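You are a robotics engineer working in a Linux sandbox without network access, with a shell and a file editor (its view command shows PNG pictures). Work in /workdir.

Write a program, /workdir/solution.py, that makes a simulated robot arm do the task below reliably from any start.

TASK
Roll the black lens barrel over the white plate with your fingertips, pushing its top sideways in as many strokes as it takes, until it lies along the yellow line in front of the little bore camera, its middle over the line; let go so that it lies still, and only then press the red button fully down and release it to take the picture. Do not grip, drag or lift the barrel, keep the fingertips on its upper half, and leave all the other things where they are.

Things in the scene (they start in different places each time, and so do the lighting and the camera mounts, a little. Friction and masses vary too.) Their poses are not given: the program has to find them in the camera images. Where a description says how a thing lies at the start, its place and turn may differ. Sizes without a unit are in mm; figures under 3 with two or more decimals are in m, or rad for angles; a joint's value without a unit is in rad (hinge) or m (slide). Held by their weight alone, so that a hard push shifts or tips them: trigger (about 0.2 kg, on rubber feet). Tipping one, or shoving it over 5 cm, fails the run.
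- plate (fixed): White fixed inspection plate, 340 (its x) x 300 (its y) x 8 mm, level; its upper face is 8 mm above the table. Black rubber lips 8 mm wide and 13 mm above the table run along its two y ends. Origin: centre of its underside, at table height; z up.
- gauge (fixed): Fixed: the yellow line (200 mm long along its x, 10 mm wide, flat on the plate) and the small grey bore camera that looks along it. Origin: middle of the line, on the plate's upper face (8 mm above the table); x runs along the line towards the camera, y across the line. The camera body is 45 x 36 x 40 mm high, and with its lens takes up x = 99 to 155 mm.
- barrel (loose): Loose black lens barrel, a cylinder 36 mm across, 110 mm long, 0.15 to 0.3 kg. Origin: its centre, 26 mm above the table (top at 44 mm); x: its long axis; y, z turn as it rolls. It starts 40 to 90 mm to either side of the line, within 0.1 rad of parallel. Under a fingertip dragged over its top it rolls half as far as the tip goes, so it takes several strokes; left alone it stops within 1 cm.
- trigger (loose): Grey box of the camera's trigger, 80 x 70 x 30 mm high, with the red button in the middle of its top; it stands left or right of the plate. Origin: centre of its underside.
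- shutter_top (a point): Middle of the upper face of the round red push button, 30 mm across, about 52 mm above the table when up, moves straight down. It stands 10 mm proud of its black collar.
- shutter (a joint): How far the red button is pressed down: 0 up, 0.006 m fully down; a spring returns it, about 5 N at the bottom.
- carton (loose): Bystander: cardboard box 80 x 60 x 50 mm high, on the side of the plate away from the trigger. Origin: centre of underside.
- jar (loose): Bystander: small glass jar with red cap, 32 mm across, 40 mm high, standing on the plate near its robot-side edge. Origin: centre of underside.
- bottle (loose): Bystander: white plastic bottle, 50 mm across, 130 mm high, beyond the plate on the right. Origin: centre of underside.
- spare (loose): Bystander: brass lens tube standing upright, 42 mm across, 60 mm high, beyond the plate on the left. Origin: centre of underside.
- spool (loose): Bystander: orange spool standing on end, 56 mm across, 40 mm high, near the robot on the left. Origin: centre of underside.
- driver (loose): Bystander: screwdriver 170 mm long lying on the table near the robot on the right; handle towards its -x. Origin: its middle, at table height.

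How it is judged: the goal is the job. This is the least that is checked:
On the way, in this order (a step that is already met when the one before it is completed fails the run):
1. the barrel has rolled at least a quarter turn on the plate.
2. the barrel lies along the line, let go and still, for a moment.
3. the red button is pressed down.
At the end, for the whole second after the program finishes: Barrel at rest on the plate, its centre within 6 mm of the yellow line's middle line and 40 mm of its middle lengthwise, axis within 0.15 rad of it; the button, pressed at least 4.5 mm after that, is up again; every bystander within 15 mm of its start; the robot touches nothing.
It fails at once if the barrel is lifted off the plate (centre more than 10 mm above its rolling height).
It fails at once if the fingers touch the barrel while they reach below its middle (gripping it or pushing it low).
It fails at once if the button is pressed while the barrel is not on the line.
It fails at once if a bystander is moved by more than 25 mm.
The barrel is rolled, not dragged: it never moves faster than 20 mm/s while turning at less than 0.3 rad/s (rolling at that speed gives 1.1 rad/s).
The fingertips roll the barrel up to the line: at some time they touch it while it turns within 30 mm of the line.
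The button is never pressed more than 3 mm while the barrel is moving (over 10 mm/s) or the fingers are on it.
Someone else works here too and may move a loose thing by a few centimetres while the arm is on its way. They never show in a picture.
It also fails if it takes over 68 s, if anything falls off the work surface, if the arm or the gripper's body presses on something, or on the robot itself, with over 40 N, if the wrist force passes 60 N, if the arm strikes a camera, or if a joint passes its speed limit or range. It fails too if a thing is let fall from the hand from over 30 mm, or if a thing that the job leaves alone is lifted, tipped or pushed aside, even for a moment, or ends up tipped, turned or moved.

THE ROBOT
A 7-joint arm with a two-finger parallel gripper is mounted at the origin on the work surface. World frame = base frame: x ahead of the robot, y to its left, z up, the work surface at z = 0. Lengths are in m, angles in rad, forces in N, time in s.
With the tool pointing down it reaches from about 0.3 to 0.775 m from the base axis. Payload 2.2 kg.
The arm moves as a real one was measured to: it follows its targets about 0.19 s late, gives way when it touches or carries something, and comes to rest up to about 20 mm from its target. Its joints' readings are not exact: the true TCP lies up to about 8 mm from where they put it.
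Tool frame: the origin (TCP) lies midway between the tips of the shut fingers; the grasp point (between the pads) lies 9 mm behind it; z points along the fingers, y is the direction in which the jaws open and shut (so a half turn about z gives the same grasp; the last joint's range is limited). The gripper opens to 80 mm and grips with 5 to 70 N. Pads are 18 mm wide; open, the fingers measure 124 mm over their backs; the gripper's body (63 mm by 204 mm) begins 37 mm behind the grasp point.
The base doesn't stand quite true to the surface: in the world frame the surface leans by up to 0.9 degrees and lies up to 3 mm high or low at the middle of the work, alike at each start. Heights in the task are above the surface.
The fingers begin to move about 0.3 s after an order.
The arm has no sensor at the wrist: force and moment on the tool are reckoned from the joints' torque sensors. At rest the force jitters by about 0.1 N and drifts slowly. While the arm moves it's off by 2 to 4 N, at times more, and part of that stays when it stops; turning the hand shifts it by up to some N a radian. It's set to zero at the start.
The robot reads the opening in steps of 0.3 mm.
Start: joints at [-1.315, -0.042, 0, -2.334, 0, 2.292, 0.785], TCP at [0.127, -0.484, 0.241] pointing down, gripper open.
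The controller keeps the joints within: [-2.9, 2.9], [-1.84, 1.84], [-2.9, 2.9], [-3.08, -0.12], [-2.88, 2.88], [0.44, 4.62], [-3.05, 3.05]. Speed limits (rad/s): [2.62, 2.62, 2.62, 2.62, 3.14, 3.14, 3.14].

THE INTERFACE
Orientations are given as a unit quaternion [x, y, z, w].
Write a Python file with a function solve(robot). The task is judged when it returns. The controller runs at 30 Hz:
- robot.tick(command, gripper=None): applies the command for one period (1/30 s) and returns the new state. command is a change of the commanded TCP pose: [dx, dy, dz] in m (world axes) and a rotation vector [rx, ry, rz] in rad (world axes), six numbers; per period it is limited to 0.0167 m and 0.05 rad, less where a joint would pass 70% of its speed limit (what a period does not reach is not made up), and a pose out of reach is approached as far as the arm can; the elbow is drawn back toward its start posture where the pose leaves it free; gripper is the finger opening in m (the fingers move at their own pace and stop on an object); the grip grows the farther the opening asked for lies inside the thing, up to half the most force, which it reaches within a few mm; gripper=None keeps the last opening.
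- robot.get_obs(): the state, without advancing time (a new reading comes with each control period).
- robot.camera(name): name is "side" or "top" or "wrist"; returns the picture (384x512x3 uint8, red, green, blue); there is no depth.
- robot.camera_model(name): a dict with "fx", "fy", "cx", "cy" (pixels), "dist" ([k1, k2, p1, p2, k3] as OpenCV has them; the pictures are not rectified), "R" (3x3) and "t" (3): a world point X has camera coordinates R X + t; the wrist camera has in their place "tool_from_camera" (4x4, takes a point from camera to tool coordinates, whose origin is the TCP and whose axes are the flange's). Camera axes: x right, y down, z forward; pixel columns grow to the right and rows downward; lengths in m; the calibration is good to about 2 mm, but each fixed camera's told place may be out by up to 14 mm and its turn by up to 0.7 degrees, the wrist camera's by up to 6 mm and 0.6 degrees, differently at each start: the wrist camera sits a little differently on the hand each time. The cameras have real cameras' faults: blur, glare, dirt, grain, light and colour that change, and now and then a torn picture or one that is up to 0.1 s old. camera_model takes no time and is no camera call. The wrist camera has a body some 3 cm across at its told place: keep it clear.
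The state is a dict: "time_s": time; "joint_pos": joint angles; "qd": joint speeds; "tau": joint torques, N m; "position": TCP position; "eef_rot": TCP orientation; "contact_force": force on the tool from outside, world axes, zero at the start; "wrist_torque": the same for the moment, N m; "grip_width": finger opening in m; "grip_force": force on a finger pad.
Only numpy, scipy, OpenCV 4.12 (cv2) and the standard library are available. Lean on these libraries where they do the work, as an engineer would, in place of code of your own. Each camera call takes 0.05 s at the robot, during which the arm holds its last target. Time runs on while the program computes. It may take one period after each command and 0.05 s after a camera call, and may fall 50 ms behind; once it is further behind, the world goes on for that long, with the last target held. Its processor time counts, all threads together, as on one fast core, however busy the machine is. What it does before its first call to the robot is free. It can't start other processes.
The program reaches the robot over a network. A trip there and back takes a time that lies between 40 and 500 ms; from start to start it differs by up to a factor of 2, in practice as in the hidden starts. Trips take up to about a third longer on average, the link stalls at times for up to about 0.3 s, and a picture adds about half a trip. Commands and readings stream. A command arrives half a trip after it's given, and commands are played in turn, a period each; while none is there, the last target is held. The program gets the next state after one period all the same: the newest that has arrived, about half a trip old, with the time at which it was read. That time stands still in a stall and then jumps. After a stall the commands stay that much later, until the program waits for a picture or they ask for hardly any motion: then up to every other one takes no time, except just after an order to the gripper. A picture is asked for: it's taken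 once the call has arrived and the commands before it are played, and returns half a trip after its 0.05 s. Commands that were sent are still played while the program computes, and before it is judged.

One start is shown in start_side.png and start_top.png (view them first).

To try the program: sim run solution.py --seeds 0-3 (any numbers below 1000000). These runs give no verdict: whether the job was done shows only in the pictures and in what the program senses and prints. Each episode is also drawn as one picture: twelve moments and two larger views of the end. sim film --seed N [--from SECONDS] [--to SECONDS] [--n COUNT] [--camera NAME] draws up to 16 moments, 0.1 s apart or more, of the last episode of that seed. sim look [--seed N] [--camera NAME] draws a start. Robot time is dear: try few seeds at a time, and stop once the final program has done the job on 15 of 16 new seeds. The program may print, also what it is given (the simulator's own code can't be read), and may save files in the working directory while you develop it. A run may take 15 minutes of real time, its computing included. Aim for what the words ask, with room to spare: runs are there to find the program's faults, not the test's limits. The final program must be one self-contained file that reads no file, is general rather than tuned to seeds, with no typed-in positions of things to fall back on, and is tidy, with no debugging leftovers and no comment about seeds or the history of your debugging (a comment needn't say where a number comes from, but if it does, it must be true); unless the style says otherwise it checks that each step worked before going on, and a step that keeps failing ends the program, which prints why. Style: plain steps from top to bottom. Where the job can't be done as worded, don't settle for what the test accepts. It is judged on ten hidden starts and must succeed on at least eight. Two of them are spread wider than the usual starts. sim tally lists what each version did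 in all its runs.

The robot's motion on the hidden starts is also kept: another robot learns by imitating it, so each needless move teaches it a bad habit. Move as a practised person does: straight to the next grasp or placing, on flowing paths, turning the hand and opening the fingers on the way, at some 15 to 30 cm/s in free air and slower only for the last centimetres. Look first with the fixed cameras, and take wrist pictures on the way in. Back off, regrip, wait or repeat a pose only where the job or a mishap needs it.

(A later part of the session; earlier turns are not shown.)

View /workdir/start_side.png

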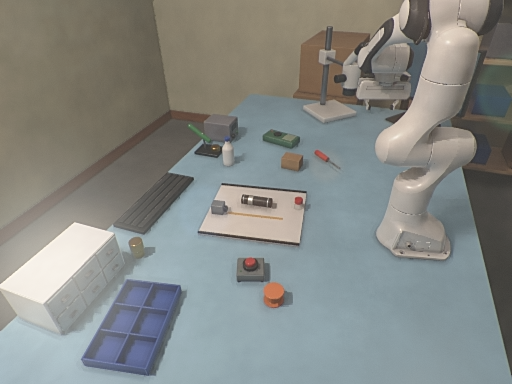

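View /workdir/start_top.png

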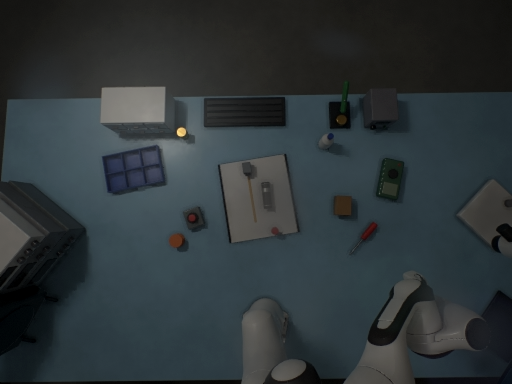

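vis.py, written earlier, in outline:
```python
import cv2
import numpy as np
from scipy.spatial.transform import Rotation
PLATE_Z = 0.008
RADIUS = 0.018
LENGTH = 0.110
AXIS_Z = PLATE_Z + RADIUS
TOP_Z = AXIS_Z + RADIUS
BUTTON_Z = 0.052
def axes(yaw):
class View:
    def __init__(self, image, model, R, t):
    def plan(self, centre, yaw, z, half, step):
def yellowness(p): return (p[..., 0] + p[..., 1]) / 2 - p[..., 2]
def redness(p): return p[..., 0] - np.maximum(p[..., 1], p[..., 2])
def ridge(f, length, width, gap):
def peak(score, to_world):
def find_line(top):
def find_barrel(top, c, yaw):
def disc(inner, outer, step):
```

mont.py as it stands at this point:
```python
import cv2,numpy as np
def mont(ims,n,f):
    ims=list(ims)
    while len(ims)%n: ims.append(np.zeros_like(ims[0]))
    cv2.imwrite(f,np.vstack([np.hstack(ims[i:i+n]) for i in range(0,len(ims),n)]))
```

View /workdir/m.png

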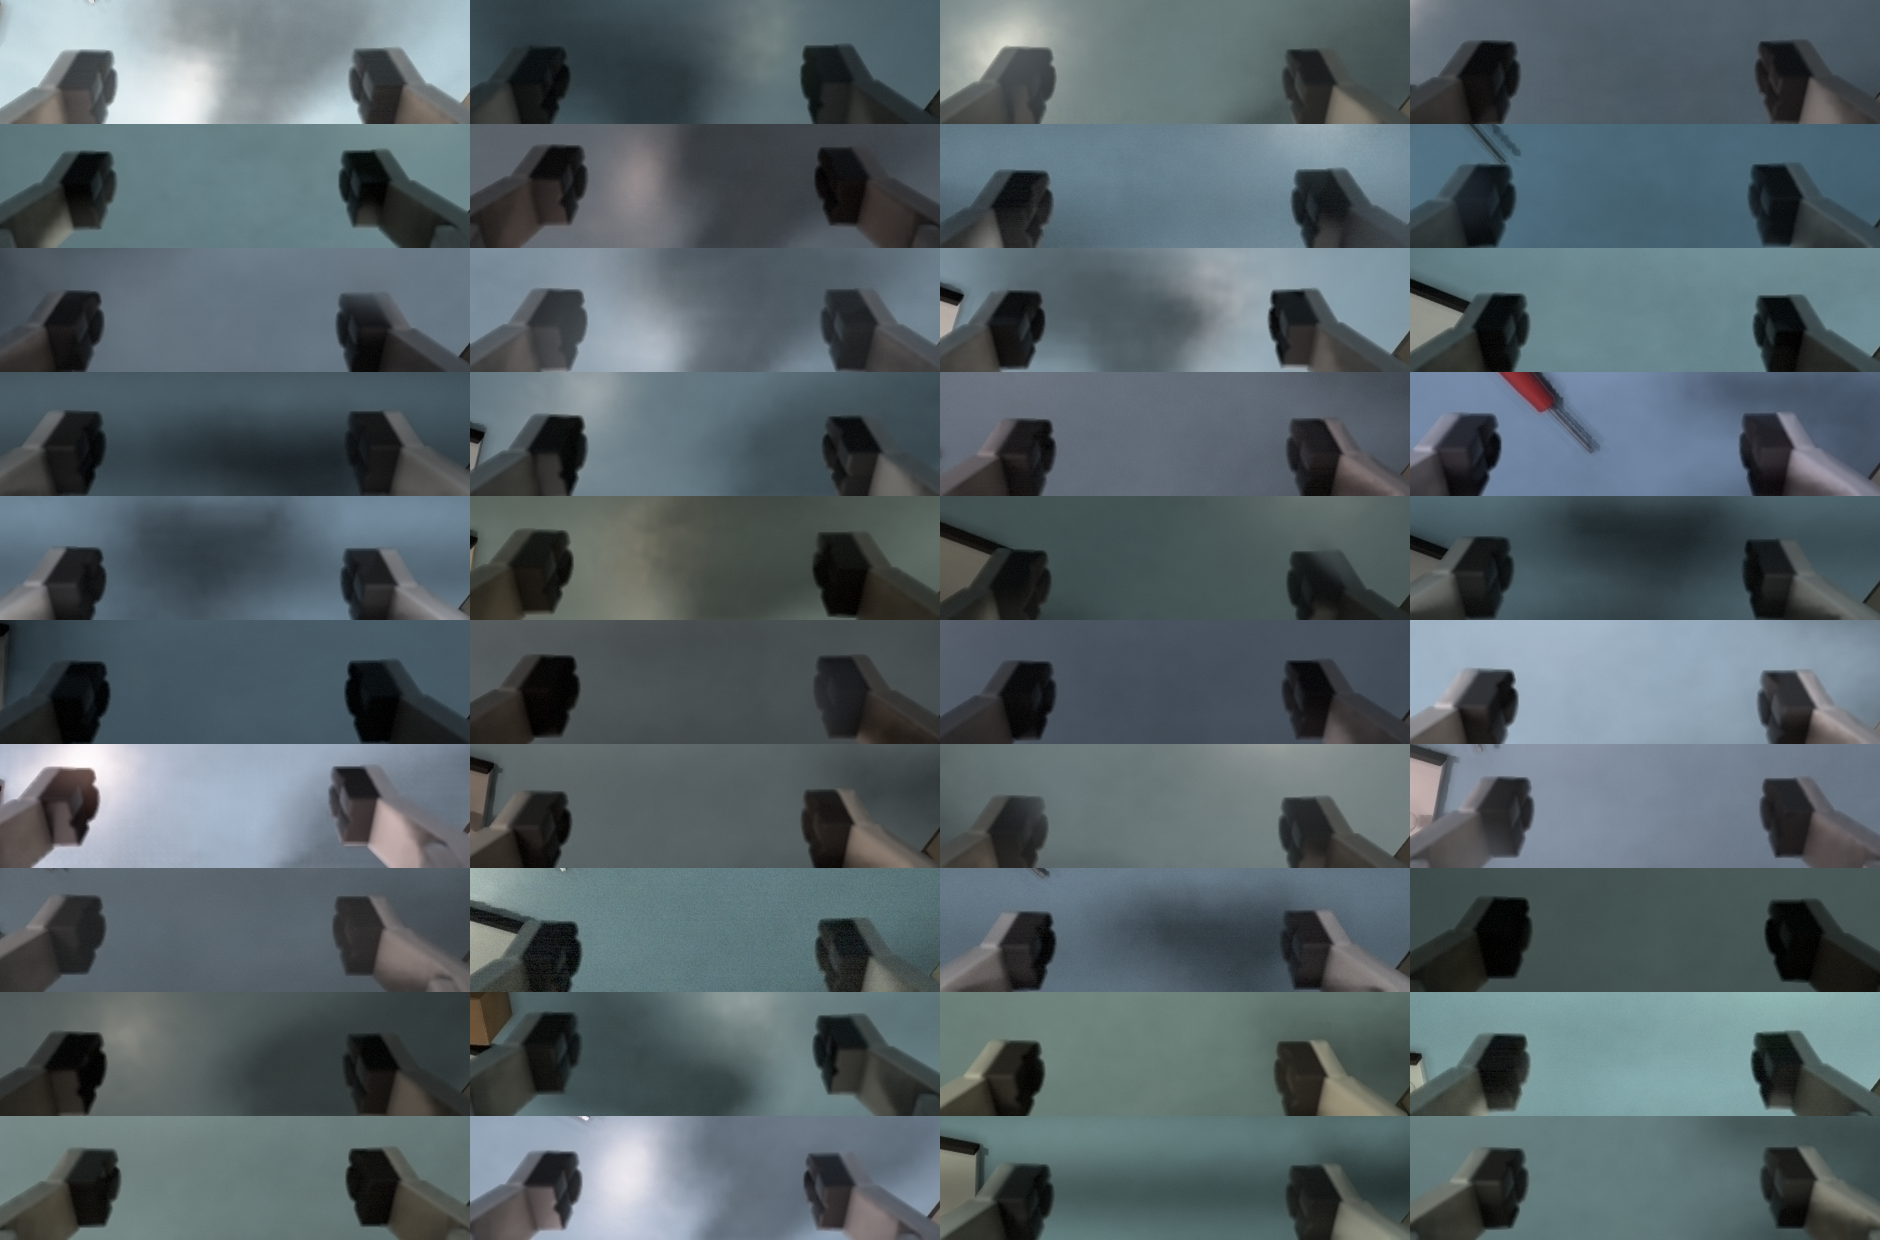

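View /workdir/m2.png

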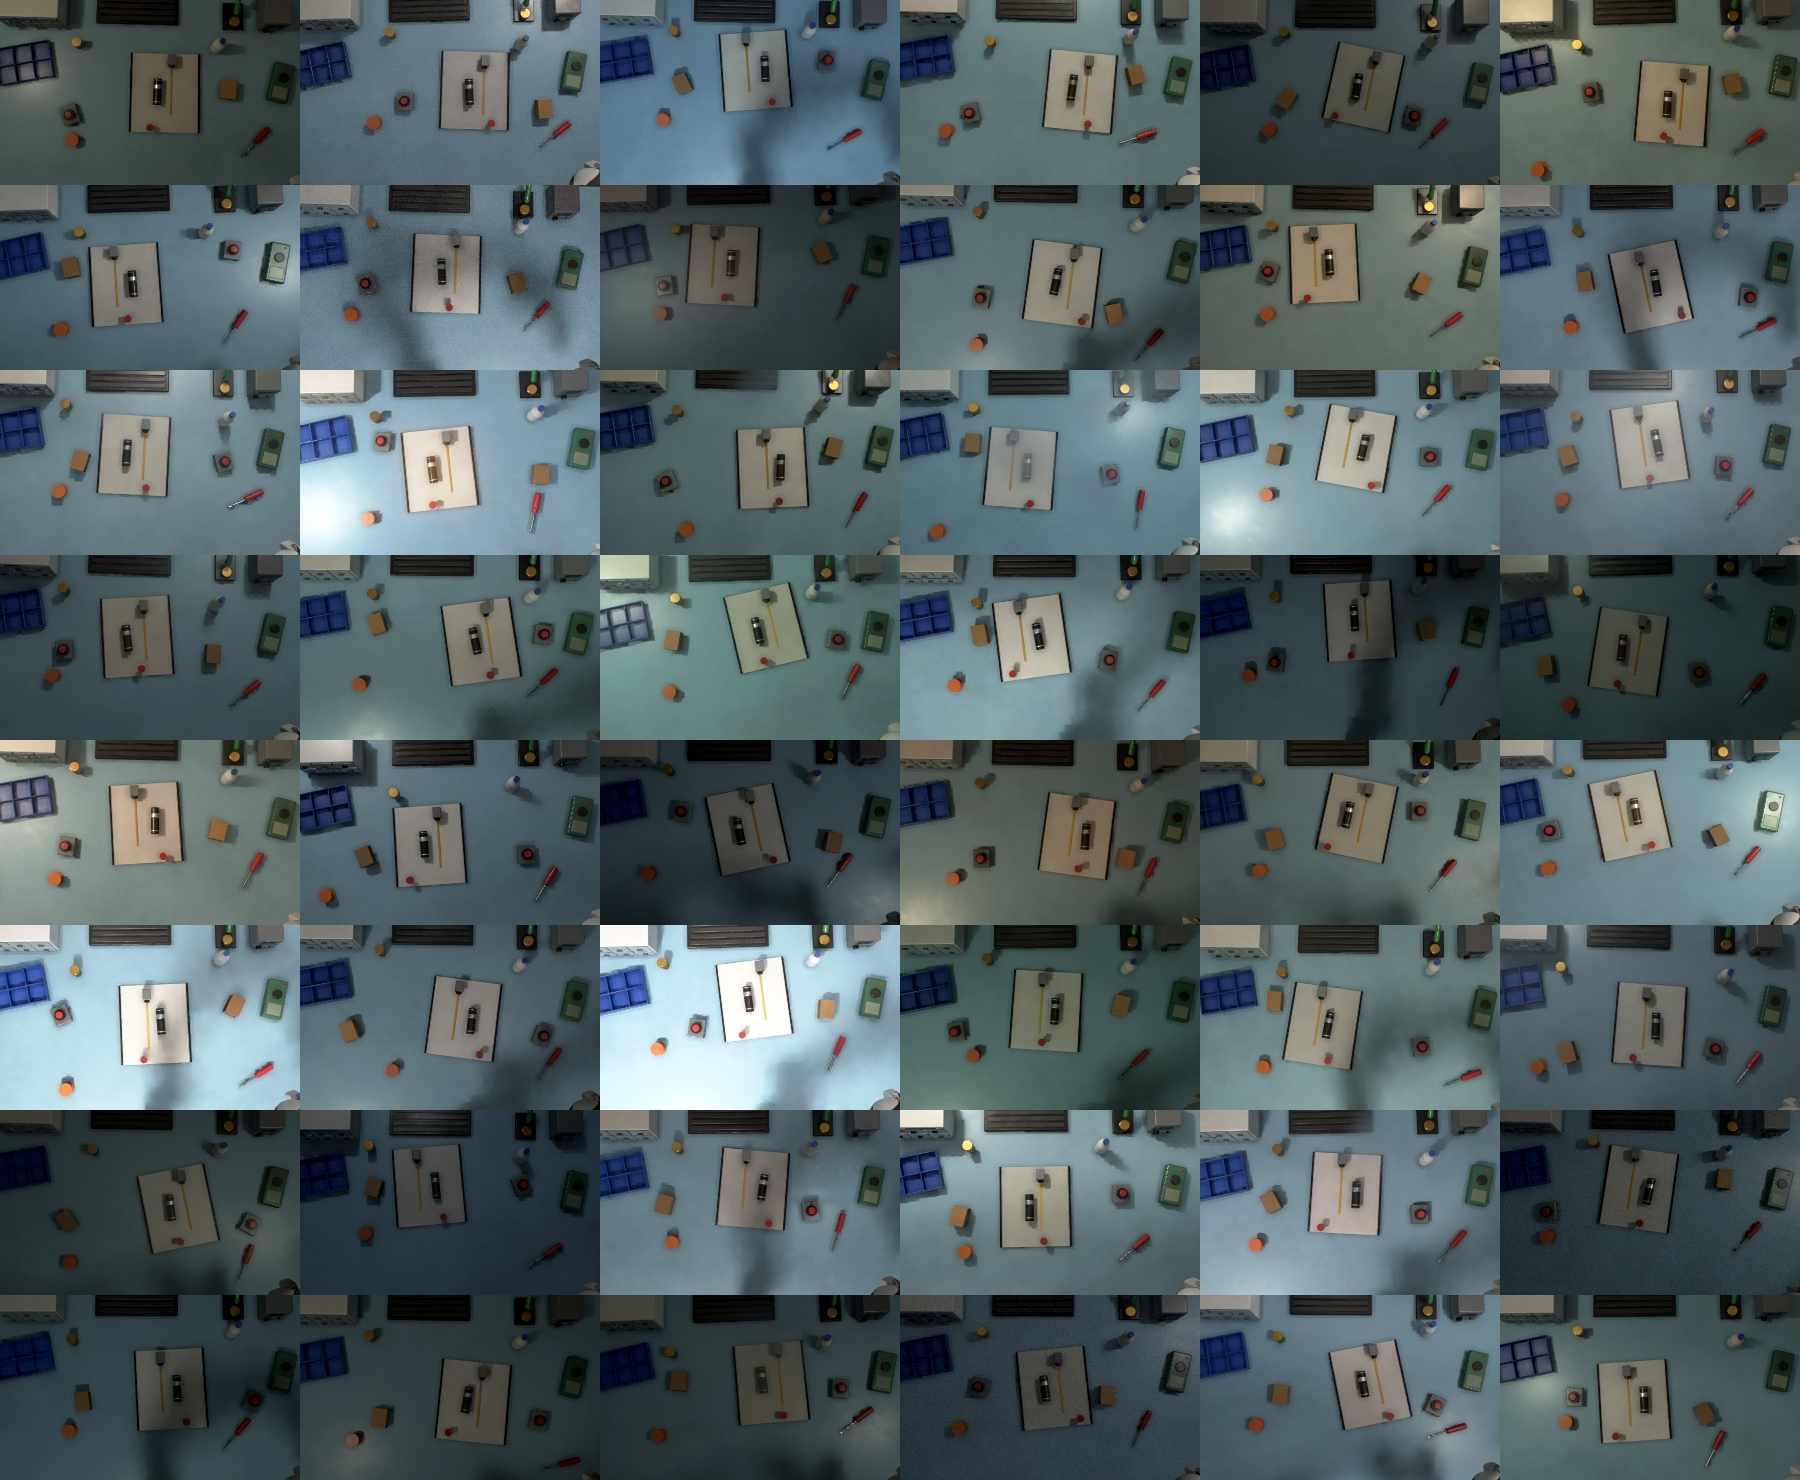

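```bash
cd /workdir; cat > t3.py <<'E'
from vis import *; from mont import *; import pickle
o,M,I=pickle.load(open('d/s_12204.pkl','rb'))
def pad_corner(g):
    gx,gy=cv2.Sobel(g,-1,1,0),cv2.Sobel(g,-1,0,1)
    tip=np.roll(cv2.blur(-gy,(21,1)),18,1); face=np.roll(cv2.blur(gx,(1,17)),-31,0)
    s=np.sqrt(np.clip(tip,0,None)*np.clip(face,0,None))[260:340,90:170]
    _,b,_,(u,v)=cv2.minMaxLoc(s); return u+90,v+260,b
R=[];ims=[]
for s in range(40):
    im=cv2.imread(f'L/wrist_{s}.png'); g=np.sqrt(cv2.GaussianBlur(im.astype(np.float32).mean(2),(0,0),1))
    a=pad_corner(g);b=pad_corner(g[:,::-1].copy()); R.append((a[0],a[1],511-b[0],b[1],a[2],b[2]))
    for u,v in(R[-1][:2],R[-1][2:4]): cv2.line(im,(u,v),(u,v+40),(0,0,255));cv2.line(im,(u-20,v),(u+20,v),(0,0,255))
    ims.append(im[260:,20:490])
R=np.array(R);print(R.mean(0),R.std(0),R.min(0),R.max(0)); print(R[:,2]-R[:,0],R[:,3]-R[:,1]);mont(ims,4,'m.png')
w=M['wrist'];T=np.linalg.inv(w['tool_from_camera']);V=View(None,w,T[:3,:3],T[:3,3])
for p in([.009,.04,0],[.009,-.04,0],[.004,.04,-.012],[.004,-.04,-.012],[.0085,.04,-.001]):
    print(p,cv2.projectPoints(np.array([p]),cv2.Rodrigues(V.R)[0],V.t,V.K,V.dist)[0].ravel())
E
python3 t3.py
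```

View /workdir/m.png

```text
[129.         301.075      362.35       301.275        9.02493261
   7.72033975] [7.05691151 8.59182024 6.89764453 8.20361963 1.54141496 2.00043618] [109.         281.         349.         283.           5.1790719
   4.66115236] [142.         315.         376.         315.          12.54193974
  12.7985487 ]
[234. 233. 228. 238. 224. 230. 241. 235. 234. 235. 227. 227. 242. 238.
 233. 241. 236. 242. 237. 231. 238. 237. 228. 241. 231. 233. 232. 228.
 229. 236. 227. 236. 240. 235. 232. 224. 227. 224. 235. 235.] [-2. -1.  2.  0.  0.  2. -1.  0.  2.  0. -1.  2.  0.  1. -1. -1.  0.  1.
  0.  3. -1.  0. -1.  1. -1. -2.  1.  1.  0. -3. -1.  4.  2.  3.  0. -2.
  0.  2.  1. -2.]
[0.009, 0.04, 0] [369.57947676 296.05203737]
[0.009, -0.04, 0] [126.01898339 295.63088667]
[0.004, 0.04, -0.012] [379.43765314 335.3372886 ]
[0.004, -0.04, -0.012] [114.68108032 334.86540923]
[0.0085, 0.04, -0.001] [370.30563097 299.28944805]
```

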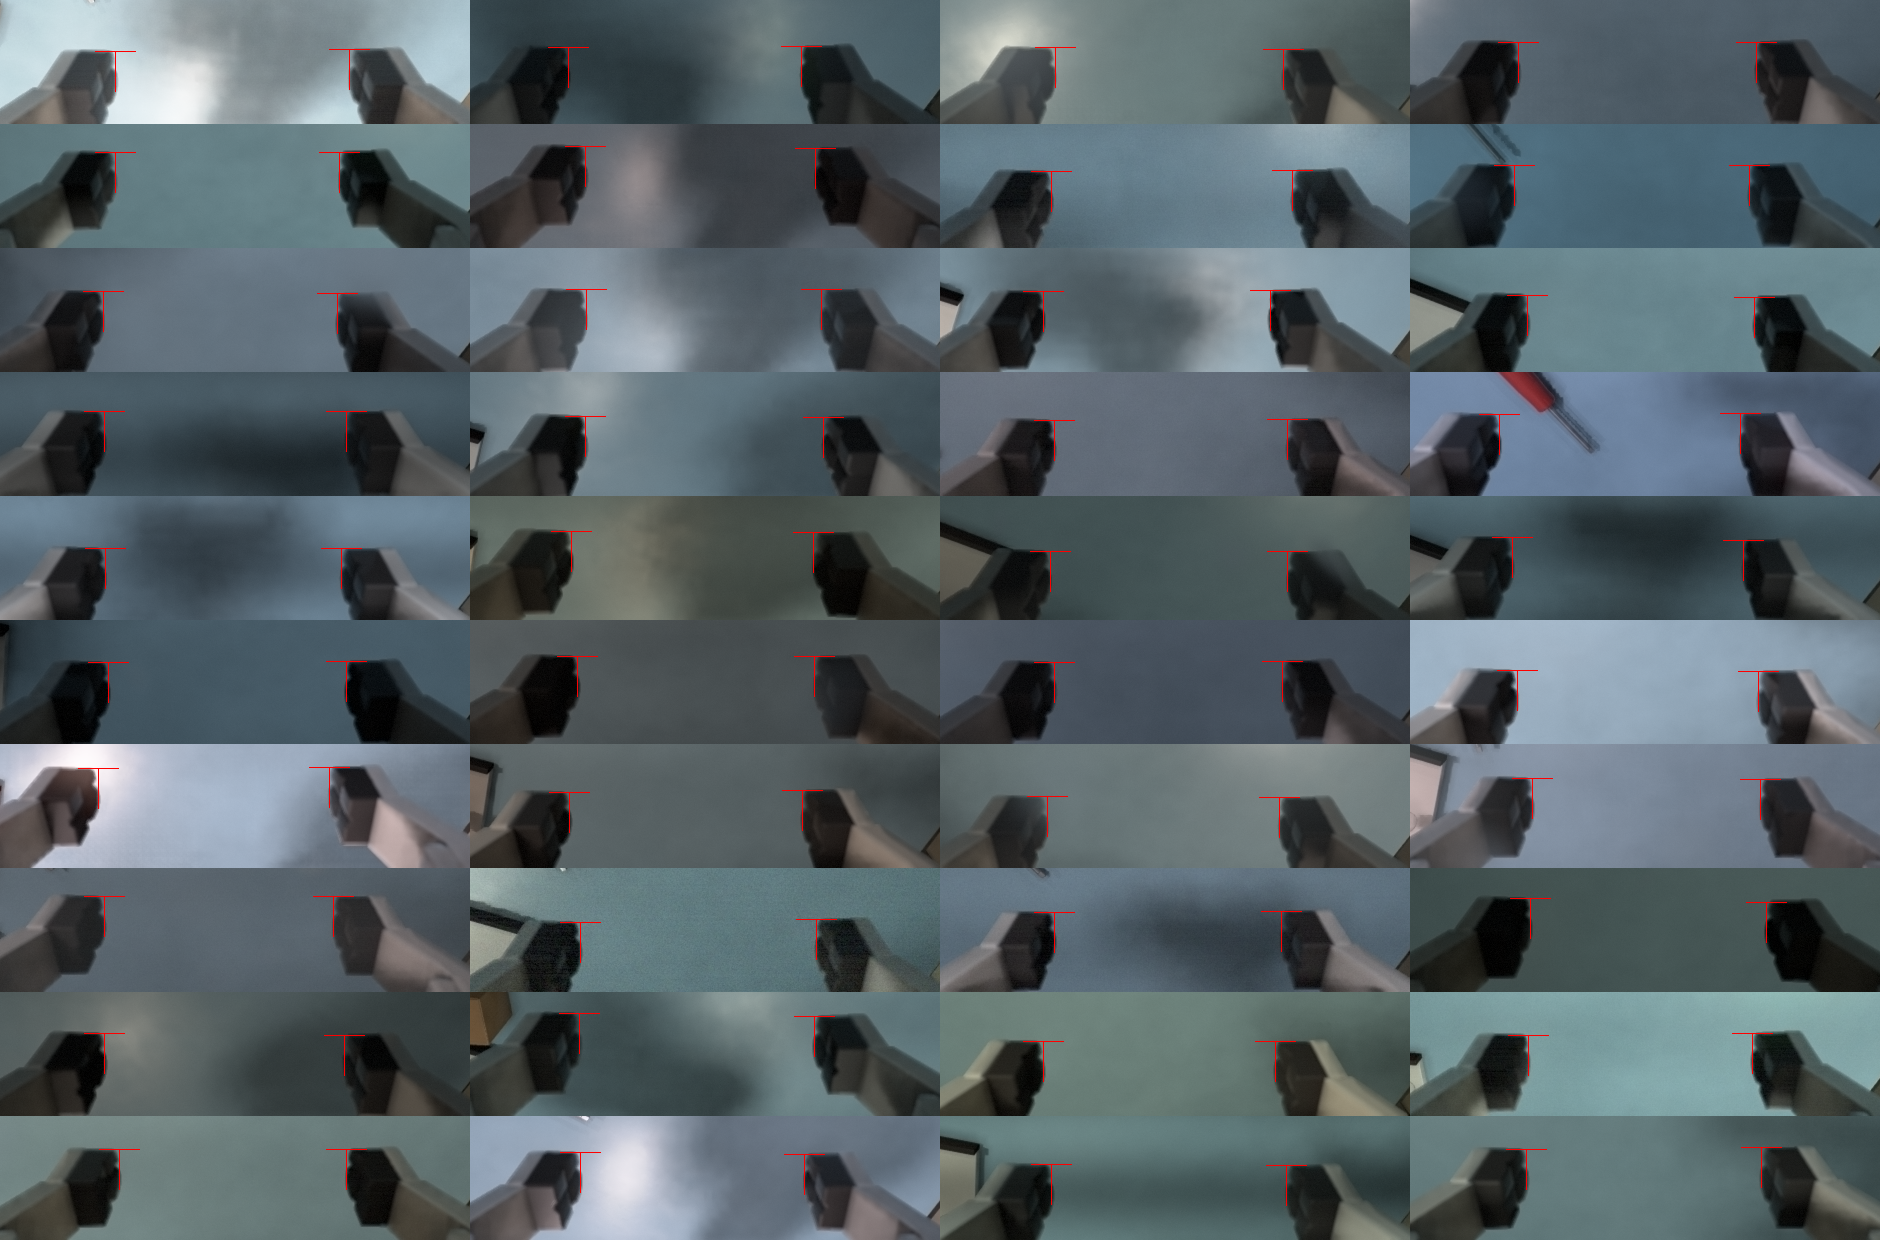

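```bash
cd /workdir; cat > solution.py <<'E'
"""Roll the lens barrel onto the yellow line with shut fingertips, then press the red button."""
import cv2
import numpy as np
from scipy.ndimage import map_coordinates
from scipy.optimize import least_squares
from scipy.spatial.transform import Rotation

# Sizes of things (m).
PLATE_Z = 0.008
RADIUS = 0.018
HALF_LENGTH = 0.055
LINE_HALF_WIDTH = 0.005
BUTTON_Z = 0.052
BUTTON_RADIUS = 0.015
BUTTON_TRAVEL = 0.006
BOTTLE_Z = 0.130
PAD_CORNERS = np.array([[0.008, -0.0381, -0.001], [0.008, 0.0381, -0.001]])  # tool frame, jaws open

# How the job is done (m, s, N).
PERIOD = 1 / 30
ARM_LAG = 0.2
TRAVEL_SPEED = 0.27
LOOK_HEIGHT = 0.055  # of the fingertips over a thing when the wrist camera first measures it
MAX_ROLL = 0.028  # of the barrel in one stroke
ON_LINE = 0.003
MAX_STROKES = 8
UP = np.array([0.0, 0.0, 1.0])


class StepFailed(Exception):
    """A step of the job did not work; the message says why."""


# ---------------------------------------------------------------- geometry

def along(yaw):
    return np.array([np.cos(yaw), np.sin(yaw), 0.0])


def across(yaw):
    return along(yaw + np.pi / 2)


def heading(vector):
    return np.arctan2(vector[1], vector[0])


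def offset_from(line, barrel):
    """How far the barrel's centre lies left of the line. A pose is [x, y, z, yaw]."""
    return (barrel[:3] - line[:3]) @ across(line[3])


# ---------------------------------------------------------------- pictures

class View:
    """A picture and the camera that took it. Rows from `last_row` down are hidden by the fingers."""

    def __init__(self, image, model, R, t, last_row=382):
        self.image = image.astype(np.float32)
        self.K = np.array([[model["fx"], 0, model["cx"]], [0, model["fy"], model["cy"]], [0, 0, 1]])
        self.dist = np.asarray(model["dist"], float)
        self.R, self.t = np.array(R), np.array(t)
        self.eye = -self.R.T @ self.t
        self.last_row = last_row

    def project(self, points):
        return cv2.projectPoints(points, cv2.Rodrigues(self.R)[0], self.t, self.K, self.dist)[0][:, 0]

    def shows(self, u, v):
        return (u > 2) & (u < self.image.shape[1] - 3) & (v > 2) & (v < self.last_row)

    def plan(self, centre, yaw, half_size, step):
        """Map of a level rectangle: its log colours, which cells are seen, and (column, row, 1) -> world."""
        n = np.round(np.array(half_size) / step).astype(int)
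        cell = step * np.column_stack([along(yaw), across(yaw)])
        to_world = np.column_stack([cell, centre - cell @ n])
        to_camera = self.R @ to_world + np.outer(self.t, [0, 0, 1])
        u, v = cv2.initUndistortRectifyMap(self.K, self.dist, np.linalg.inv(to_camera), np.eye(3),
                                           tuple(2 * n + 1), cv2.CV_32FC1)
        colours = cv2.remap(self.image, u, v, cv2.INTER_LINEAR, borderMode=cv2.BORDER_REPLICATE)
        return log_colours(colours), self.shows(u, v), to_world


def log_colours(image):
    """Differences of these are ratios, which light and shade change little."""
    return np.log(image + 12)


def yellowness(c):
    return (c[..., 0] + c[..., 1]) / 2 - c[..., 2]


def redness(c):
    return c[..., 0] - c[..., 1] - 0.7 * np.maximum(c[..., 1] - c[..., 2], 0)


def ridge(values, length, width, gap):
    """By how much a bar along the rows exceeds both of its flanks (sizes in cells)."""
    bar = cv2.blur(values, (length, width))
    return bar - np.maximum(np.roll(bar, gap, 0), np.roll(bar, -gap, 0))


def ring(inner, outer, step):
    n = int(outer / step)
    radius = step * np.hypot(*np.mgrid[-n:n + 1, -n:n + 1])
    return ((radius >= inner) & (radius <= outer)).astype(np.uint8)


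def ring_mean(values, inner, outer, step):
    kernel = ring(inner, outer, step)
    return cv2.filter2D(values, -1, kernel / kernel.sum())


def spot(values, radius, clear, step):
    """By how much a disc exceeds everything at the distance `clear` from its centre."""
    smooth = cv2.GaussianBlur(values, (0, 0), 0.003 / step)
    around = cv2.dilate(smooth, ring(clear, clear + 1.3 * step, step))
    return np.maximum(ring_mean(smooth, 0, radius, step) - around, 0)


def peak(score, to_world):
    _, best, _, (column, row) = cv2.minMaxLoc(score)
    return best, to_world @ [column, row, 1]


# ---------------------------------------------------------------- rough search

def search_line(view, centre, half_size, yaws):
    """Pose of the best thin yellow stripe, 200 mm long."""
    found = []
    for yaw in yaws:
        colours, seen, to_world = view.plan(centre, yaw, half_size, 0.004)
        stripe = np.clip(ridge(yellowness(colours), 5, 1, 3), -0.05, 0.25) * seen
        found.append((*peak(cv2.blur(stripe, (49, 3), borderType=cv2.BORDER_CONSTANT), to_world), yaw))
    score, middle, yaw = max(found, key=lambda item: item[0])
    if score < 0.025:
        raise StepFailed("the yellow line is not to be seen")
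    return np.append(middle, yaw)


def search_barrel(view, line):
    """Pose of the best dark bar of the barrel's size near the line."""
    colours, seen, to_world = view.plan(line[:3] + RADIUS * UP, line[3], (0.13, 0.17), 0.002)
    dark = -colours.mean(axis=2)
    halves = cv2.blur(dark, (5, 5))
    solid = np.minimum(np.roll(halves, 5, 0), np.roll(halves, -5, 0))
    flanks = np.maximum(np.roll(halves, 13, 0), np.roll(halves, -13, 0))
    bar = cv2.blur((solid - flanks) * seen, (55, 1))
    bar[:22] = bar[-22:] = bar[:, :32] = bar[:, -32:] = 0
    score, centre = peak(bar, to_world)
    if score < 0.04:
        raise StepFailed("the barrel is not to be seen")
    return np.append(centre, line[3])


def search_button(view, centre, half_size, step, line):
    """The best round red spot in a dark collar, off the plate (where the jar's red cap is)."""
    colours, seen, to_world = view.plan(centre, 0, half_size, step)
    red = colours[..., 0]
    collar = np.maximum(ring_mean(red, 0, 0.012, step) - ring_mean(red, 0.017, 0.026, step), 0)
    rows, columns = np.indices(red.shape)
    places = np.stack([columns, rows, np.ones_like(rows)], axis=-1) @ to_world.T
    x, y = (places - line[:3]) @ along(line[3]), (places - line[:3]) @ across(line[3])
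    on_plate = (abs(y) < 0.13) | ((abs(y) < 0.19) & (x < -0.09))
    scores = np.sqrt(spot(redness(colours), 0.012, 0.029, step) * collar) * (seen & ~on_plate)
    score, button = peak(scores, to_world)
    if score < 0.1:
        raise StepFailed("the red button is not to be seen")
    return button


def search_bottle(view):
    """The bottle's blue cap, beyond the plate on the right; None if it does not show."""
    colours, _, to_world = view.plan(np.array([0.72, -0.3, BOTTLE_Z]), 0, (0.2, 0.25), 0.004)
    score, cap = peak(spot(colours[..., 2] - colours[..., 1], 0.009, 0.026, 0.004), to_world)
    return cap if score > 0.06 else None


def survey(top):
    """Rough places of the line, the barrel, the button and the bottle within the arm's reach."""
    middle = np.array([0.53, 0.0, 0.0])
    line = search_line(top, middle + PLATE_Z * UP, (0.32, 0.32), np.arange(-0.72, 0.73, 0.04))
    button = search_button(top, middle + BUTTON_Z * UP, (0.3, 0.58), 0.004, line)
    return line, search_barrel(top, line), button, search_bottle(top)


# ---------------------------------------------------------------- fine measurement

def fit_outline(view, values, outline, guess, leeway):
    """Fit a shape to the edges at which `values` falls from inside to outside.

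    outline(parameters) gives points on the shape's edge and their outward directions. `leeway` is how
    far each parameter may be off its guess. Returns the parameters and the number of points on an edge.
    """
    values = cv2.GaussianBlur(values, (0, 0), 1.2)
    fit = np.array(guess, float)
    for reach in (14, 6, 3):
        points, outward = outline(fit)
        pixels = view.project(points)
        normals = view.project(points + 1e-3 * outward) - pixels
        normals /= np.linalg.norm(normals, axis=1, keepdims=True)
        steps = np.arange(-reach, reach + 0.1, 0.25)
        rays = pixels[:, None] + steps[:, None] * normals[:, None]
        inner, outer = (map_coordinates(values, (rays + side * normals[:, None]).T[::-1], order=1,
                                        mode="nearest").T for side in (-1, 1))
        fall = (inner - outer) * view.shows(*pixels.T)[:, None]
        strength = fall.max(axis=1)
        good = strength > max(0.3 * np.sort(strength)[-6], 0)
        edges = pixels + steps[fall.argmax(axis=1), None] * normals

        def misses(parameters):
            return ((view.project(outline(parameters)[0]) - edges) * normals).sum(axis=1)[good]

        fit = least_squares(lambda p: np.append(misses(p), (p - guess) / leeway), fit,
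                            loss="soft_l1", f_scale=0.7, x_scale=leeway, max_nfev=12, ftol=1e-3).x
    return fit, np.sum(abs(misses(fit)) < 1.5)


def measure_barrel(view, guess):
    """The barrel's pose from its two flanks and the end that faces the bore camera."""
    stations = np.linspace(-0.04, 0.052, 36)[:, None]
    angles = np.linspace(-0.7, 0.7, 9)[:, None]

    def outline(pose):
        centre, axis, side = pose[:3], along(pose[3]), across(pose[3])
        y, z = (view.eye - centre) @ side, (view.eye - centre) @ UP
        tangents = np.arctan2(z, y) + np.array([-1, 1]) * np.arccos(RADIUS / np.hypot(y, z))
        flanks = [np.cos(a) * side + np.sin(a) * UP + 0 * stations for a in tangents]
        rim = centre + HALF_LENGTH * axis + RADIUS * (np.sin(angles) * side - np.cos(angles) * UP)
        points = [centre + stations * axis + RADIUS * flank for flank in flanks]
        return np.vstack([*points, rim]), np.vstack([*flanks, axis + 0 * angles])

    pose, support = fit_outline(view, -view.image.mean(axis=2) ** 0.7, outline, guess, [0.02, 0.02, 0.01, 0.2])
    if support < 25:
        raise StepFailed("the barrel's outline is unclear")
    return pose


def measure_line(view, guess, barrel, yaw_leeway):
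    """The line's pose from the parts of its edges that the barrel does not hide."""
    stations = np.linspace(-0.1, 0.11, 85)[:, None]
    middle = np.append(guess[:2], barrel[2] - RADIUS)

    def outline(parameters):
        shift, yaw = parameters
        sides = [sign * across(yaw) + 0 * stations for sign in (-1, 1)]
        centres = middle + shift * across(guess[3]) + stations * along(yaw)
        return np.vstack([centres + LINE_HALF_WIDTH * side for side in sides]), np.vstack(sides)

    (shift, yaw), support = fit_outline(view, yellowness(log_colours(view.image)), outline,
                                        [0, guess[3]], [0.01, yaw_leeway])
    if support < 8:
        raise StepFailed("the yellow line's edges are unclear")
    return np.append(middle + shift * across(guess[3]), yaw)


def measure_plate_first(view, rough_line):
    """Line and barrel, when the line is known from the top camera only."""
    line = search_line(view, rough_line[:3], (0.16, 0.07), rough_line[3] + np.arange(-0.06, 0.07, 0.02))
    barrel = measure_barrel(view, search_barrel(view, line))
    return measure_line(view, line, barrel, 0.1), barrel


def measure_plate_again(view, line):
    """Line and barrel, when the line has been measured before."""
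    barrel = measure_barrel(view, search_barrel(view, line))
    return measure_line(view, line, barrel, 0.003), barrel


def measure_button(view, rough, line):
    """The middle of the button's upper face from its rim."""
    outward = np.array([along(a) for a in np.linspace(0, 2 * np.pi, 48, endpoint=False)])
    guess = search_button(view, rough, (0.12, 0.12), 0.002, line)
    button, support = fit_outline(view, redness(log_colours(view.image)),
                                  lambda centre: (centre + BUTTON_RADIUS * outward, outward),
                                  guess, [0.02, 0.02, 0.0001])
    if support < 10:
        raise StepFailed("the button's rim is unclear")
    return button


def measure_camera_mount(view):
    """The wrist camera's true place on the hand and the fingertips' row, from a tool-frame view of the open pads."""
    grey = np.sqrt(cv2.GaussianBlur(view.image.mean(axis=2), (0, 0), 1))
    corners = []
    for (u, v), inward in zip(view.project(PAD_CORNERS).round().astype(int), (1, -1)):
        tip = np.roll(cv2.blur(-cv2.Sobel(grey, -1, 0, 1), (21, 1)), 18 * inward, axis=1)
        face = np.roll(cv2.blur(inward * cv2.Sobel(grey, -1, 1, 0), (1, 17)), -31, axis=0)
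        score = (np.maximum(tip, 0) * np.maximum(face, 0))[v - 32:v + 33, u - 32:u + 33]
        corners.append(np.add(cv2.minMaxLoc(score)[3], (u - 32, v - 32)))
    corners = np.array(corners)
    fit = least_squares(lambda shift: (view.project(PAD_CORNERS - shift) - corners).ravel(), np.zeros(3))
    if np.linalg.norm(fit.x) > 0.011 or abs(fit.fun).max() > 3.5:
        raise StepFailed("the wrist camera does not show the fingertips")
    return view.eye + fit.x, corners[:, 1].min()


# ---------------------------------------------------------------- the robot

def ease(phase, ramp):
    """Progress from 0 to 1 at a steady speed, which builds up and dies down over the share `ramp` of the time."""
    def run_up(s):
        return s - ramp / 2 if s > ramp else (s - ramp / np.pi * np.sin(np.pi * s / ramp)) / 2
    phase = min(max(phase, 0), 1)
    return run_up(phase) / (1 - ramp) if phase < 0.5 else 1 - run_up(1 - phase) / (1 - ramp)


class Arm:
    """The robot with its hand pointing down. Keeps the commanded pose [x, y, z, yaw] and the link's delay."""

    def __init__(self, robot):
        self.robot = robot
        self.models = {name: robot.camera_model(name) for name in ("top", "wrist")}
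        self.mount = np.array(self.models["wrist"]["tool_from_camera"])
        self.tip_row = None
        self.state = robot.get_obs()
        self.target = np.append(self.position, heading(self.rotation[:, 0]))
        self.trips = []

    @property
    def position(self):
        return np.array(self.state["position"])

    @property
    def rotation(self):
        return Rotation.from_quat(self.state["eef_rot"]).as_matrix()

    @property
    def error(self):
        return self.position - self.target[:3]

    @property
    def force(self):
        return self.state["contact_force"][2]

    def step(self, target):
        dx, dy, dz, turn = target - self.target
        self.state = self.robot.tick([dx, dy, dz, 0, 0, turn], gripper=0.0)
        self.target = target

    def glide(self, *legs):
        """Play legs (change of pose, start time, duration); where they overlap, the path is rounded."""
        origin = self.target
        end = max(start + duration for _, start, duration in legs)
        for tick in range(1, int(np.ceil(end / PERIOD)) + 1):
            self.step(origin + sum(np.asarray(change) * ease((tick * PERIOD - start) / duration, min(0.4, 0.6 / duration))
                                   for change, start, duration in legs))

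    def hold(self, seconds):
        for _ in range(round(seconds / PERIOD)):
            self.step(self.target)

    def catch_up(self):
        """Hold until the readings show the outcome of the last command."""
        due = self.state["time_s"] + np.median(self.trips) + ARM_LAG
        while self.state["time_s"] < due:
            self.step(self.target)

    def picture(self, name):
        before = self.robot.get_obs()["time_s"]
        image = self.robot.camera(name)
        self.state = self.robot.get_obs()
        self.trips.append((self.state["time_s"] - before - 0.05) / 1.5)
        return image

    def top_view(self):
        model = self.models["top"]
        return View(self.picture("top"), model, model["R"], model["t"])

    def finger_view(self):
        R = self.mount[:3, :3].T
        return View(self.picture("wrist"), self.models["wrist"], R, -R @ self.mount[:3, 3])

    def wrist_view(self):
        self.hold(ARM_LAG)
        image = self.picture("wrist")
        R = (self.rotation @ self.mount[:3, :3]).T
        eye = self.position + self.rotation @ self.mount[:3, 3]
        return View(image, self.models["wrist"], R, -R @ eye, self.tip_row - 8)


def look(take_view, measure, *known):
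    """Measure something in a new picture; a spoilt picture is taken again."""
    for _ in range(3):
        try:
            return measure(take_view(), *known)
        except StepFailed as error:
            reason = error
    raise reason


# ---------------------------------------------------------------- motions

def level(vector, turn=0.0):
    return np.array([vector[0], vector[1], 0.0, turn])


def rise(height):
    return np.array([0.0, 0.0, height, 0.0])


def travel(arm, goal, yaw):
    """Sweep to a pose in free air, climbing early or coming down late."""
    way = goal - arm.target[:3]
    duration = np.linalg.norm(way) / TRAVEL_SPEED + 0.6
    vertical = (rise(way[2]), 0, 0.6) if way[2] > 0 else (rise(way[2]), 0.3 * duration, 0.75 * duration)
    arm.glide((level(way, yaw - arm.target[3]), 0, duration), vertical)


def stroke(arm, barrel, roll, sag):
    """Roll the barrel by `roll` to its left: land behind its top, sweep twice as far, lift off."""
    direction = np.sign(roll) * across(barrel[3])
    top = barrel[:3] + RADIUS * UP
    landing = top - abs(roll) / 2 * direction
    way = landing - sag - arm.target[:3]
    free = arm.force
    arm.glide((level(way, barrel[3] - arm.target[3]), 0, 0.6), (rise(way[2] + 0.006), 0.2, 0.6), (rise(-0.016), 0.55, 0.6))
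    arm.catch_up()
    print(' land', ((arm.position - landing) * 1e3).round(1), 'F', round(arm.force, 1), round(free, 1), 'err', (arm.error * 1e3).round(1))
    arm.glide((level((2 * abs(roll) + 0.002) * direction + arm.error @ direction * direction), 0, 0.5 + abs(roll) / 0.04))
    arm.hold(0.1)
    arm.glide((rise(0.03), 0, 0.5))


def press_button(arm, button):
    way = button - arm.position
    arm.glide((level(way), 0, 0.6), (rise(way[2] + 0.0), 0.1, 0.7), (rise(-0.03), 0.55, 1.0))
    arm.catch_up()
    print(' press', ((arm.position - button) * 1e3).round(1), 'F', round(arm.force, 1), 'err', (arm.error * 1e3).round(1))
    arm.glide((rise(0.07), 0, 0.7))
    arm.catch_up()


# ---------------------------------------------------------------- the job

def do_job(arm):
    line, barrel, button, bottle = look(arm.top_view, survey)
    arm.mount[:3, 3], arm.tip_row = look(arm.finger_view, measure_camera_mount)
    print('top', line.round(3), barrel.round(3), button.round(3), arm.mount[:3, 3].round(4), arm.trips)

    travel(arm, barrel[:3] + (RADIUS + LOOK_HEIGHT) * UP, line[3])
    line, barrel = look(arm.wrist_view, measure_plate_first, line)
    sag = arm.error
    for _ in range(MAX_STROKES):
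        offset = offset_from(line, barrel)
        print(arm.state['time_s'], 'line', line.round(4), 'barrel', barrel.round(4), 'off %.1f' % (offset * 1e3), 'err', (arm.error * 1e3).round(1))
        if abs(offset) < ON_LINE:
            break
        stroke(arm, barrel, -offset / np.ceil(abs(offset) / MAX_ROLL), sag)

    button[2] += line[2] - PLATE_Z
    travel(arm, button + LOOK_HEIGHT * UP, heading(button))
    button = look(arm.wrist_view, measure_button, button, line)
    print('button', button.round(4), (arm.error * 1e3).round(1))
    press_button(arm, button)


def solve(robot):
    try:
        do_job(Arm(robot))
    except StepFailed as reason:
        print(f"Stopped: {reason}.")
E
cat > rec.py <<'E'

import pickle
_solve=solve
class Rec:
    def __init__(s,r): s.r=r;s.log=[];s.pics=[];s.c=np.zeros(6)
    def get_obs(s): return s.r.get_obs()
    def camera_model(s,n): return s.r.camera_model(n)
    def camera(s,n):
        im=s.r.camera(n); s.pics.append((n,im,s.r.get_obs(),len(s.log))); return im
    def tick(s,c,gripper=None):
        o=s.r.tick(c,gripper); s.c=s.c+c; s.log.append((s.c,o)); return o
_look=look
CALLS=[]
def look(take,measure,*known):
    def m(v,*k):
        d=dict(v.__dict__); d['image']=d['image'].astype(np.uint8); CALLS.append((measure.__name__,d,pickle.loads(pickle.dumps(k)))); return measure(v,*k)
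    return _look(take,m,*known)
def solve(robot):
    r=Rec(robot); o=robot.get_obs()
    try: _solve(r)
    finally: pickle.dump((o,r.log,r.pics,CALLS),open('d/r_SEED.pkl','wb'))
E
cat > go.sh <<'E'
for s in "$@"; do (cat solution.py; sed "s/SEED/$s/" rec.py) > dev.py; sim run dev.py --seeds $s; done
E
cat > t4.py <<'E'
from solution import *; from mont import *; import pickle,time
o,M,I=pickle.load(open('d/s_12204.pkl','rb'));m=M['top'];ims=[]
for s in range(72):
    im=cv2.imread(f'L/top_{s}.png');V=View(im[...,::-1],m,m['R'],m['t'])
    try:
        l,b,bt,bo=survey(V)
        for p,c in((l[:3],(0,255,0)),(b[:3],(255,0,255)),(bt,(0,255,255)),(bo,(0,0,255))):
            if p is not None: cv2.circle(im,tuple(V.project(p[None])[0].round().astype(int)),7,c)
        if bo is None or np.linalg.norm((bo-bt)[:2])<.18: print(s,bo is not None and (bo-bt).round(3))
    except StepFailed as e: print(s,e)
    ims.append(im[110:260,140:380])
mont(ims,8,'m.png')
E
python3 t4.py
```

View /workdir/m.png

```bash
cd /workdir; bash go.sh 1
```

```text
14 [0.138 0.012 0.078]
26 [0.122 0.076 0.078]
30 [0.078 0.112 0.078]
36 [ 0.174 -0.012  0.078]
43 [0.158 0.044 0.078]
52 [ 0.13  -0.004  0.078]
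61 [ 0.118 -0.     0.078]
```

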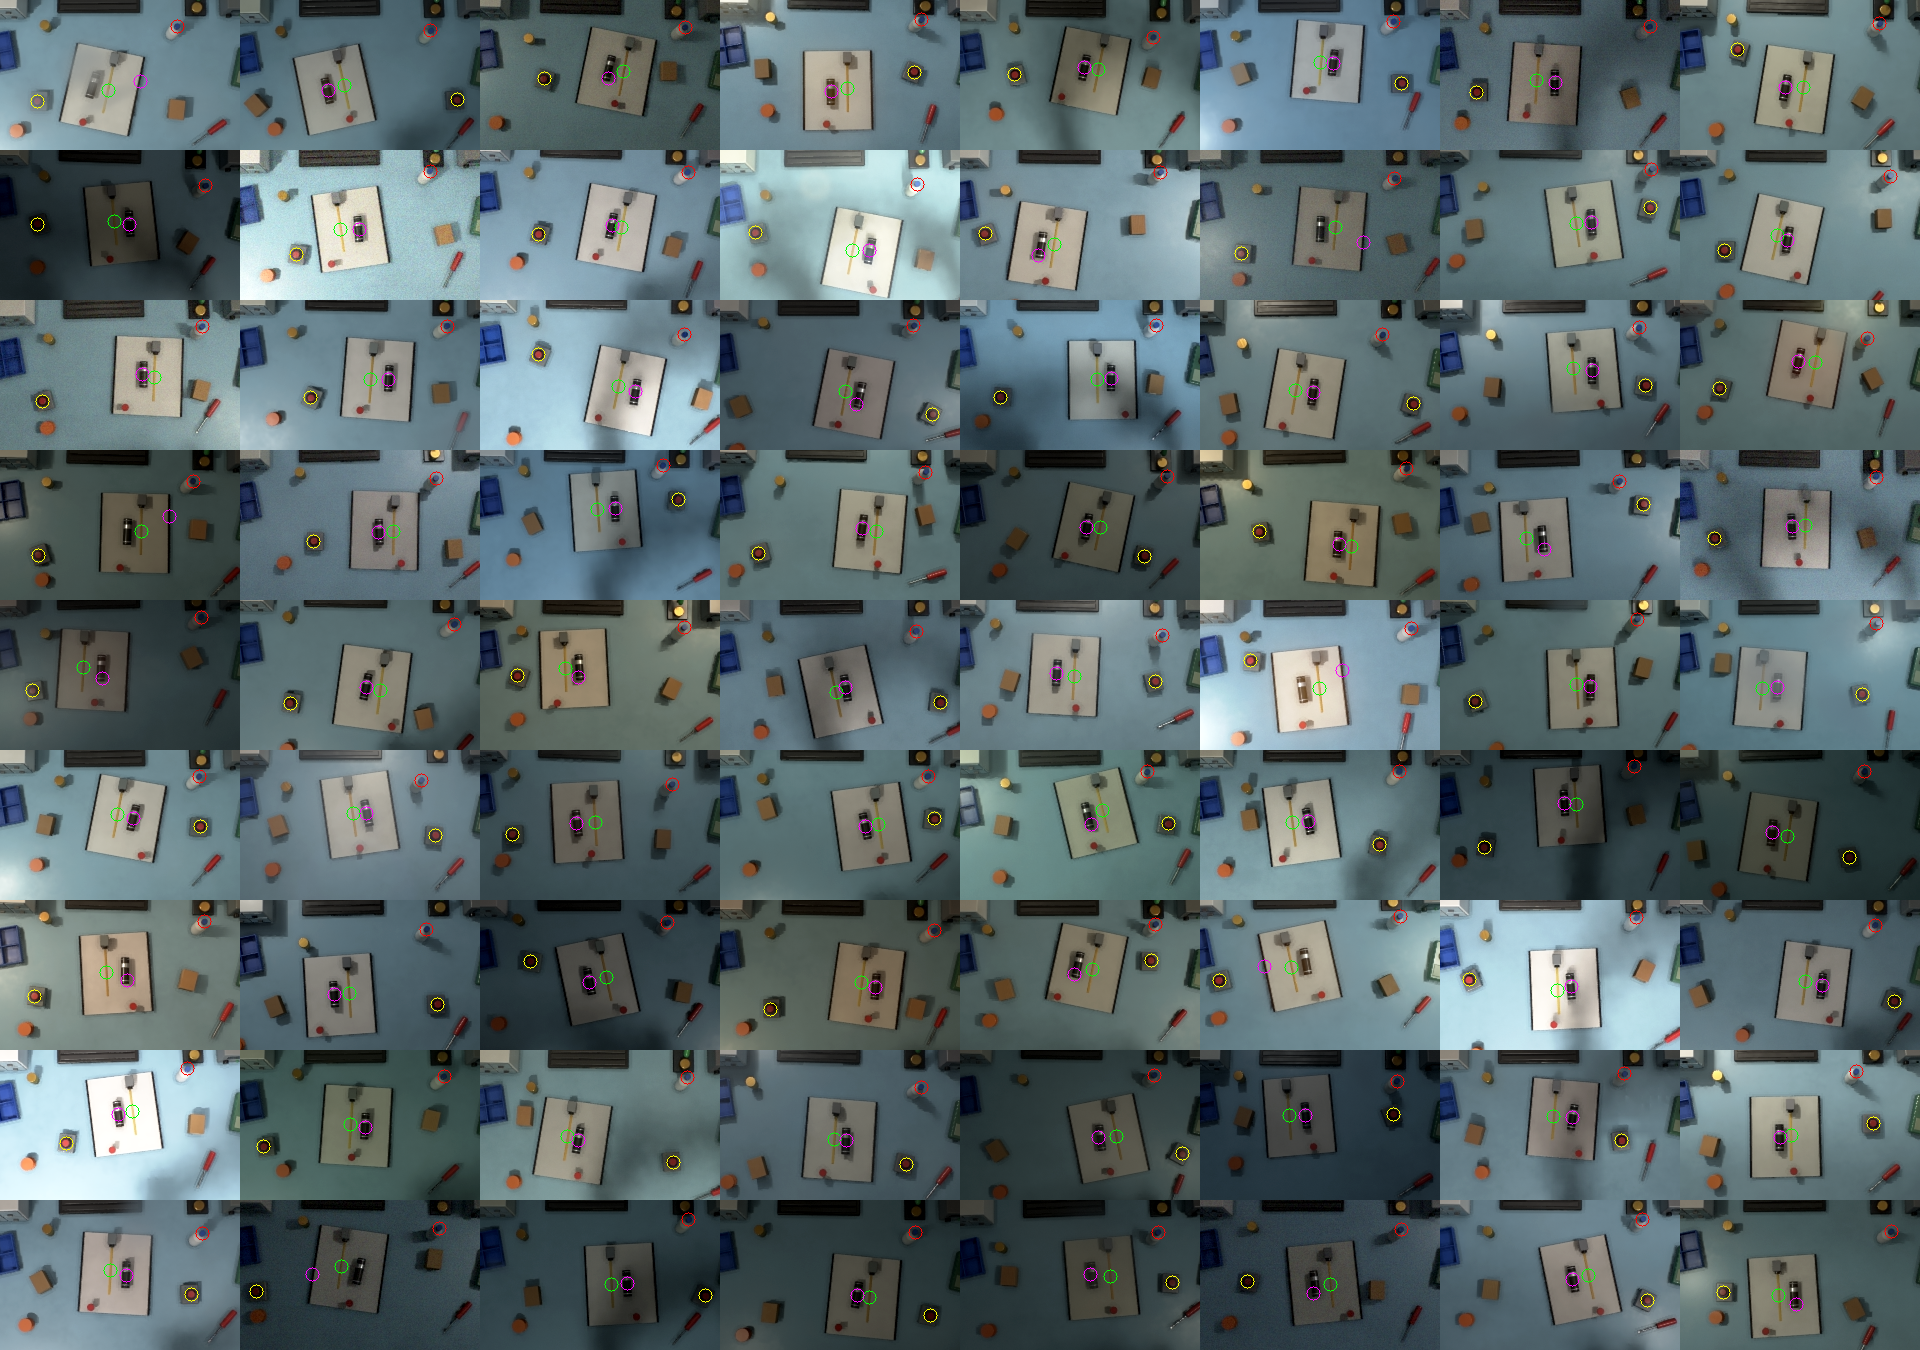

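```text
seed 1: ran (38.08 s)
  peaks (forces smoothed over 0.04 s; joint_speed as a share of its limit): {'wrist_N': 26.04, 'joint_speed': 0.27}
  printed:
    top [0.484 0.085 0.008 0.2  ] [0.463 0.15  0.026 0.2  ] [ 0.41  -0.384  0.052] [ 0.0843  0.007  -0.0905] [0.0722, 0.13893333333333335]
    4.3917 line [0.4842 0.0563 0.0038 0.1517] barrel [0.4733 0.1331 0.0218 0.1694] off 77.6 err [-4.5 -2.8 -0.5]
     land [1.2 0.6 7.2] F 14.4 -1.2 err [-3.3 -2.3 16.7]
    7.675 line [0.4842 0.0563 0.0038 0.1517] barrel [0.4733 0.1331 0.0218 0.1694] off 77.6 err [  3.   -1.  -13.3]
     land [-0.7 -0.1 -8.6] F 2.0 6.1 err [-5.2 -3.   0.9]
    10.9833 line [0.4842 0.0563 0.0038 0.1517] barrel [0.4733 0.1331 0.0218 0.1694] off 77.6 err [  0.1   2.8 -27.4]
     land [-0.9  1.1 -8.6] F 3.1 -1.4 err [-5.5 -1.7  0.9]
    14.2833 line [0.4842 0.0563 0.0038 0.1517] barrel [0.4733 0.1331 0.0218 0.1694] off 77.6 err [ -0.1   1.  -27.6]
     land [-1.1  1.7 -8.6] F -0.4 -2.6 err [-5.6 -1.1  0.9]
    17.5583 line [0.4842 0.0563 0.0038 0.1517] barrel [0.4733 0.1331 0.0218 0.1694] off 77.6 err [ -0.2   1.  -27.8]
     land [-1.2  1.9 -8.6] F 0.4 -0.5 err [-5.7 -1.   1. ]
    20.825 line [0.4842 0.0563 0.0038 0.1517] barrel [0.4733 0.1331 0.0218 0.1694] off 77.6 err [ -0.4   1.  -28.2]
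     land [-1.2  2.  -8.6] F 1.6 -1.1 err [-5.7 -0.9  0.9]
    24.15 line [0.4842 0.0563 0.0038 0.1517] barrel [0.4733 0.1331 0.0218 0.1694] off 77.6 err [ -0.1   1.  -27.6]
     land [-1.2  2.  -8.6] F 0.1 -0.1 err [-5.7 -0.8  0.9]
    27.4583 line [0.4842 0.0563 0.0038 0.1517] barrel [0.4733 0.1331 0.0218 0.1694] off 77.6 err [ -0.1   1.1 -27.6]
     land [-1.2  2.  -8.5] F -1.5 -3.0 err [-5.7 -0.8  1.1]
    button [ 0.4217 -0.4128  0.0479] [-2.4  0.1 -1.4]
     press [-2.6  3.7  1.6] F 24.2 err [-5.   3.8 30.2]
seed 1 drawn, picture: /workdir/pics/film_3_1.png
1 run
```

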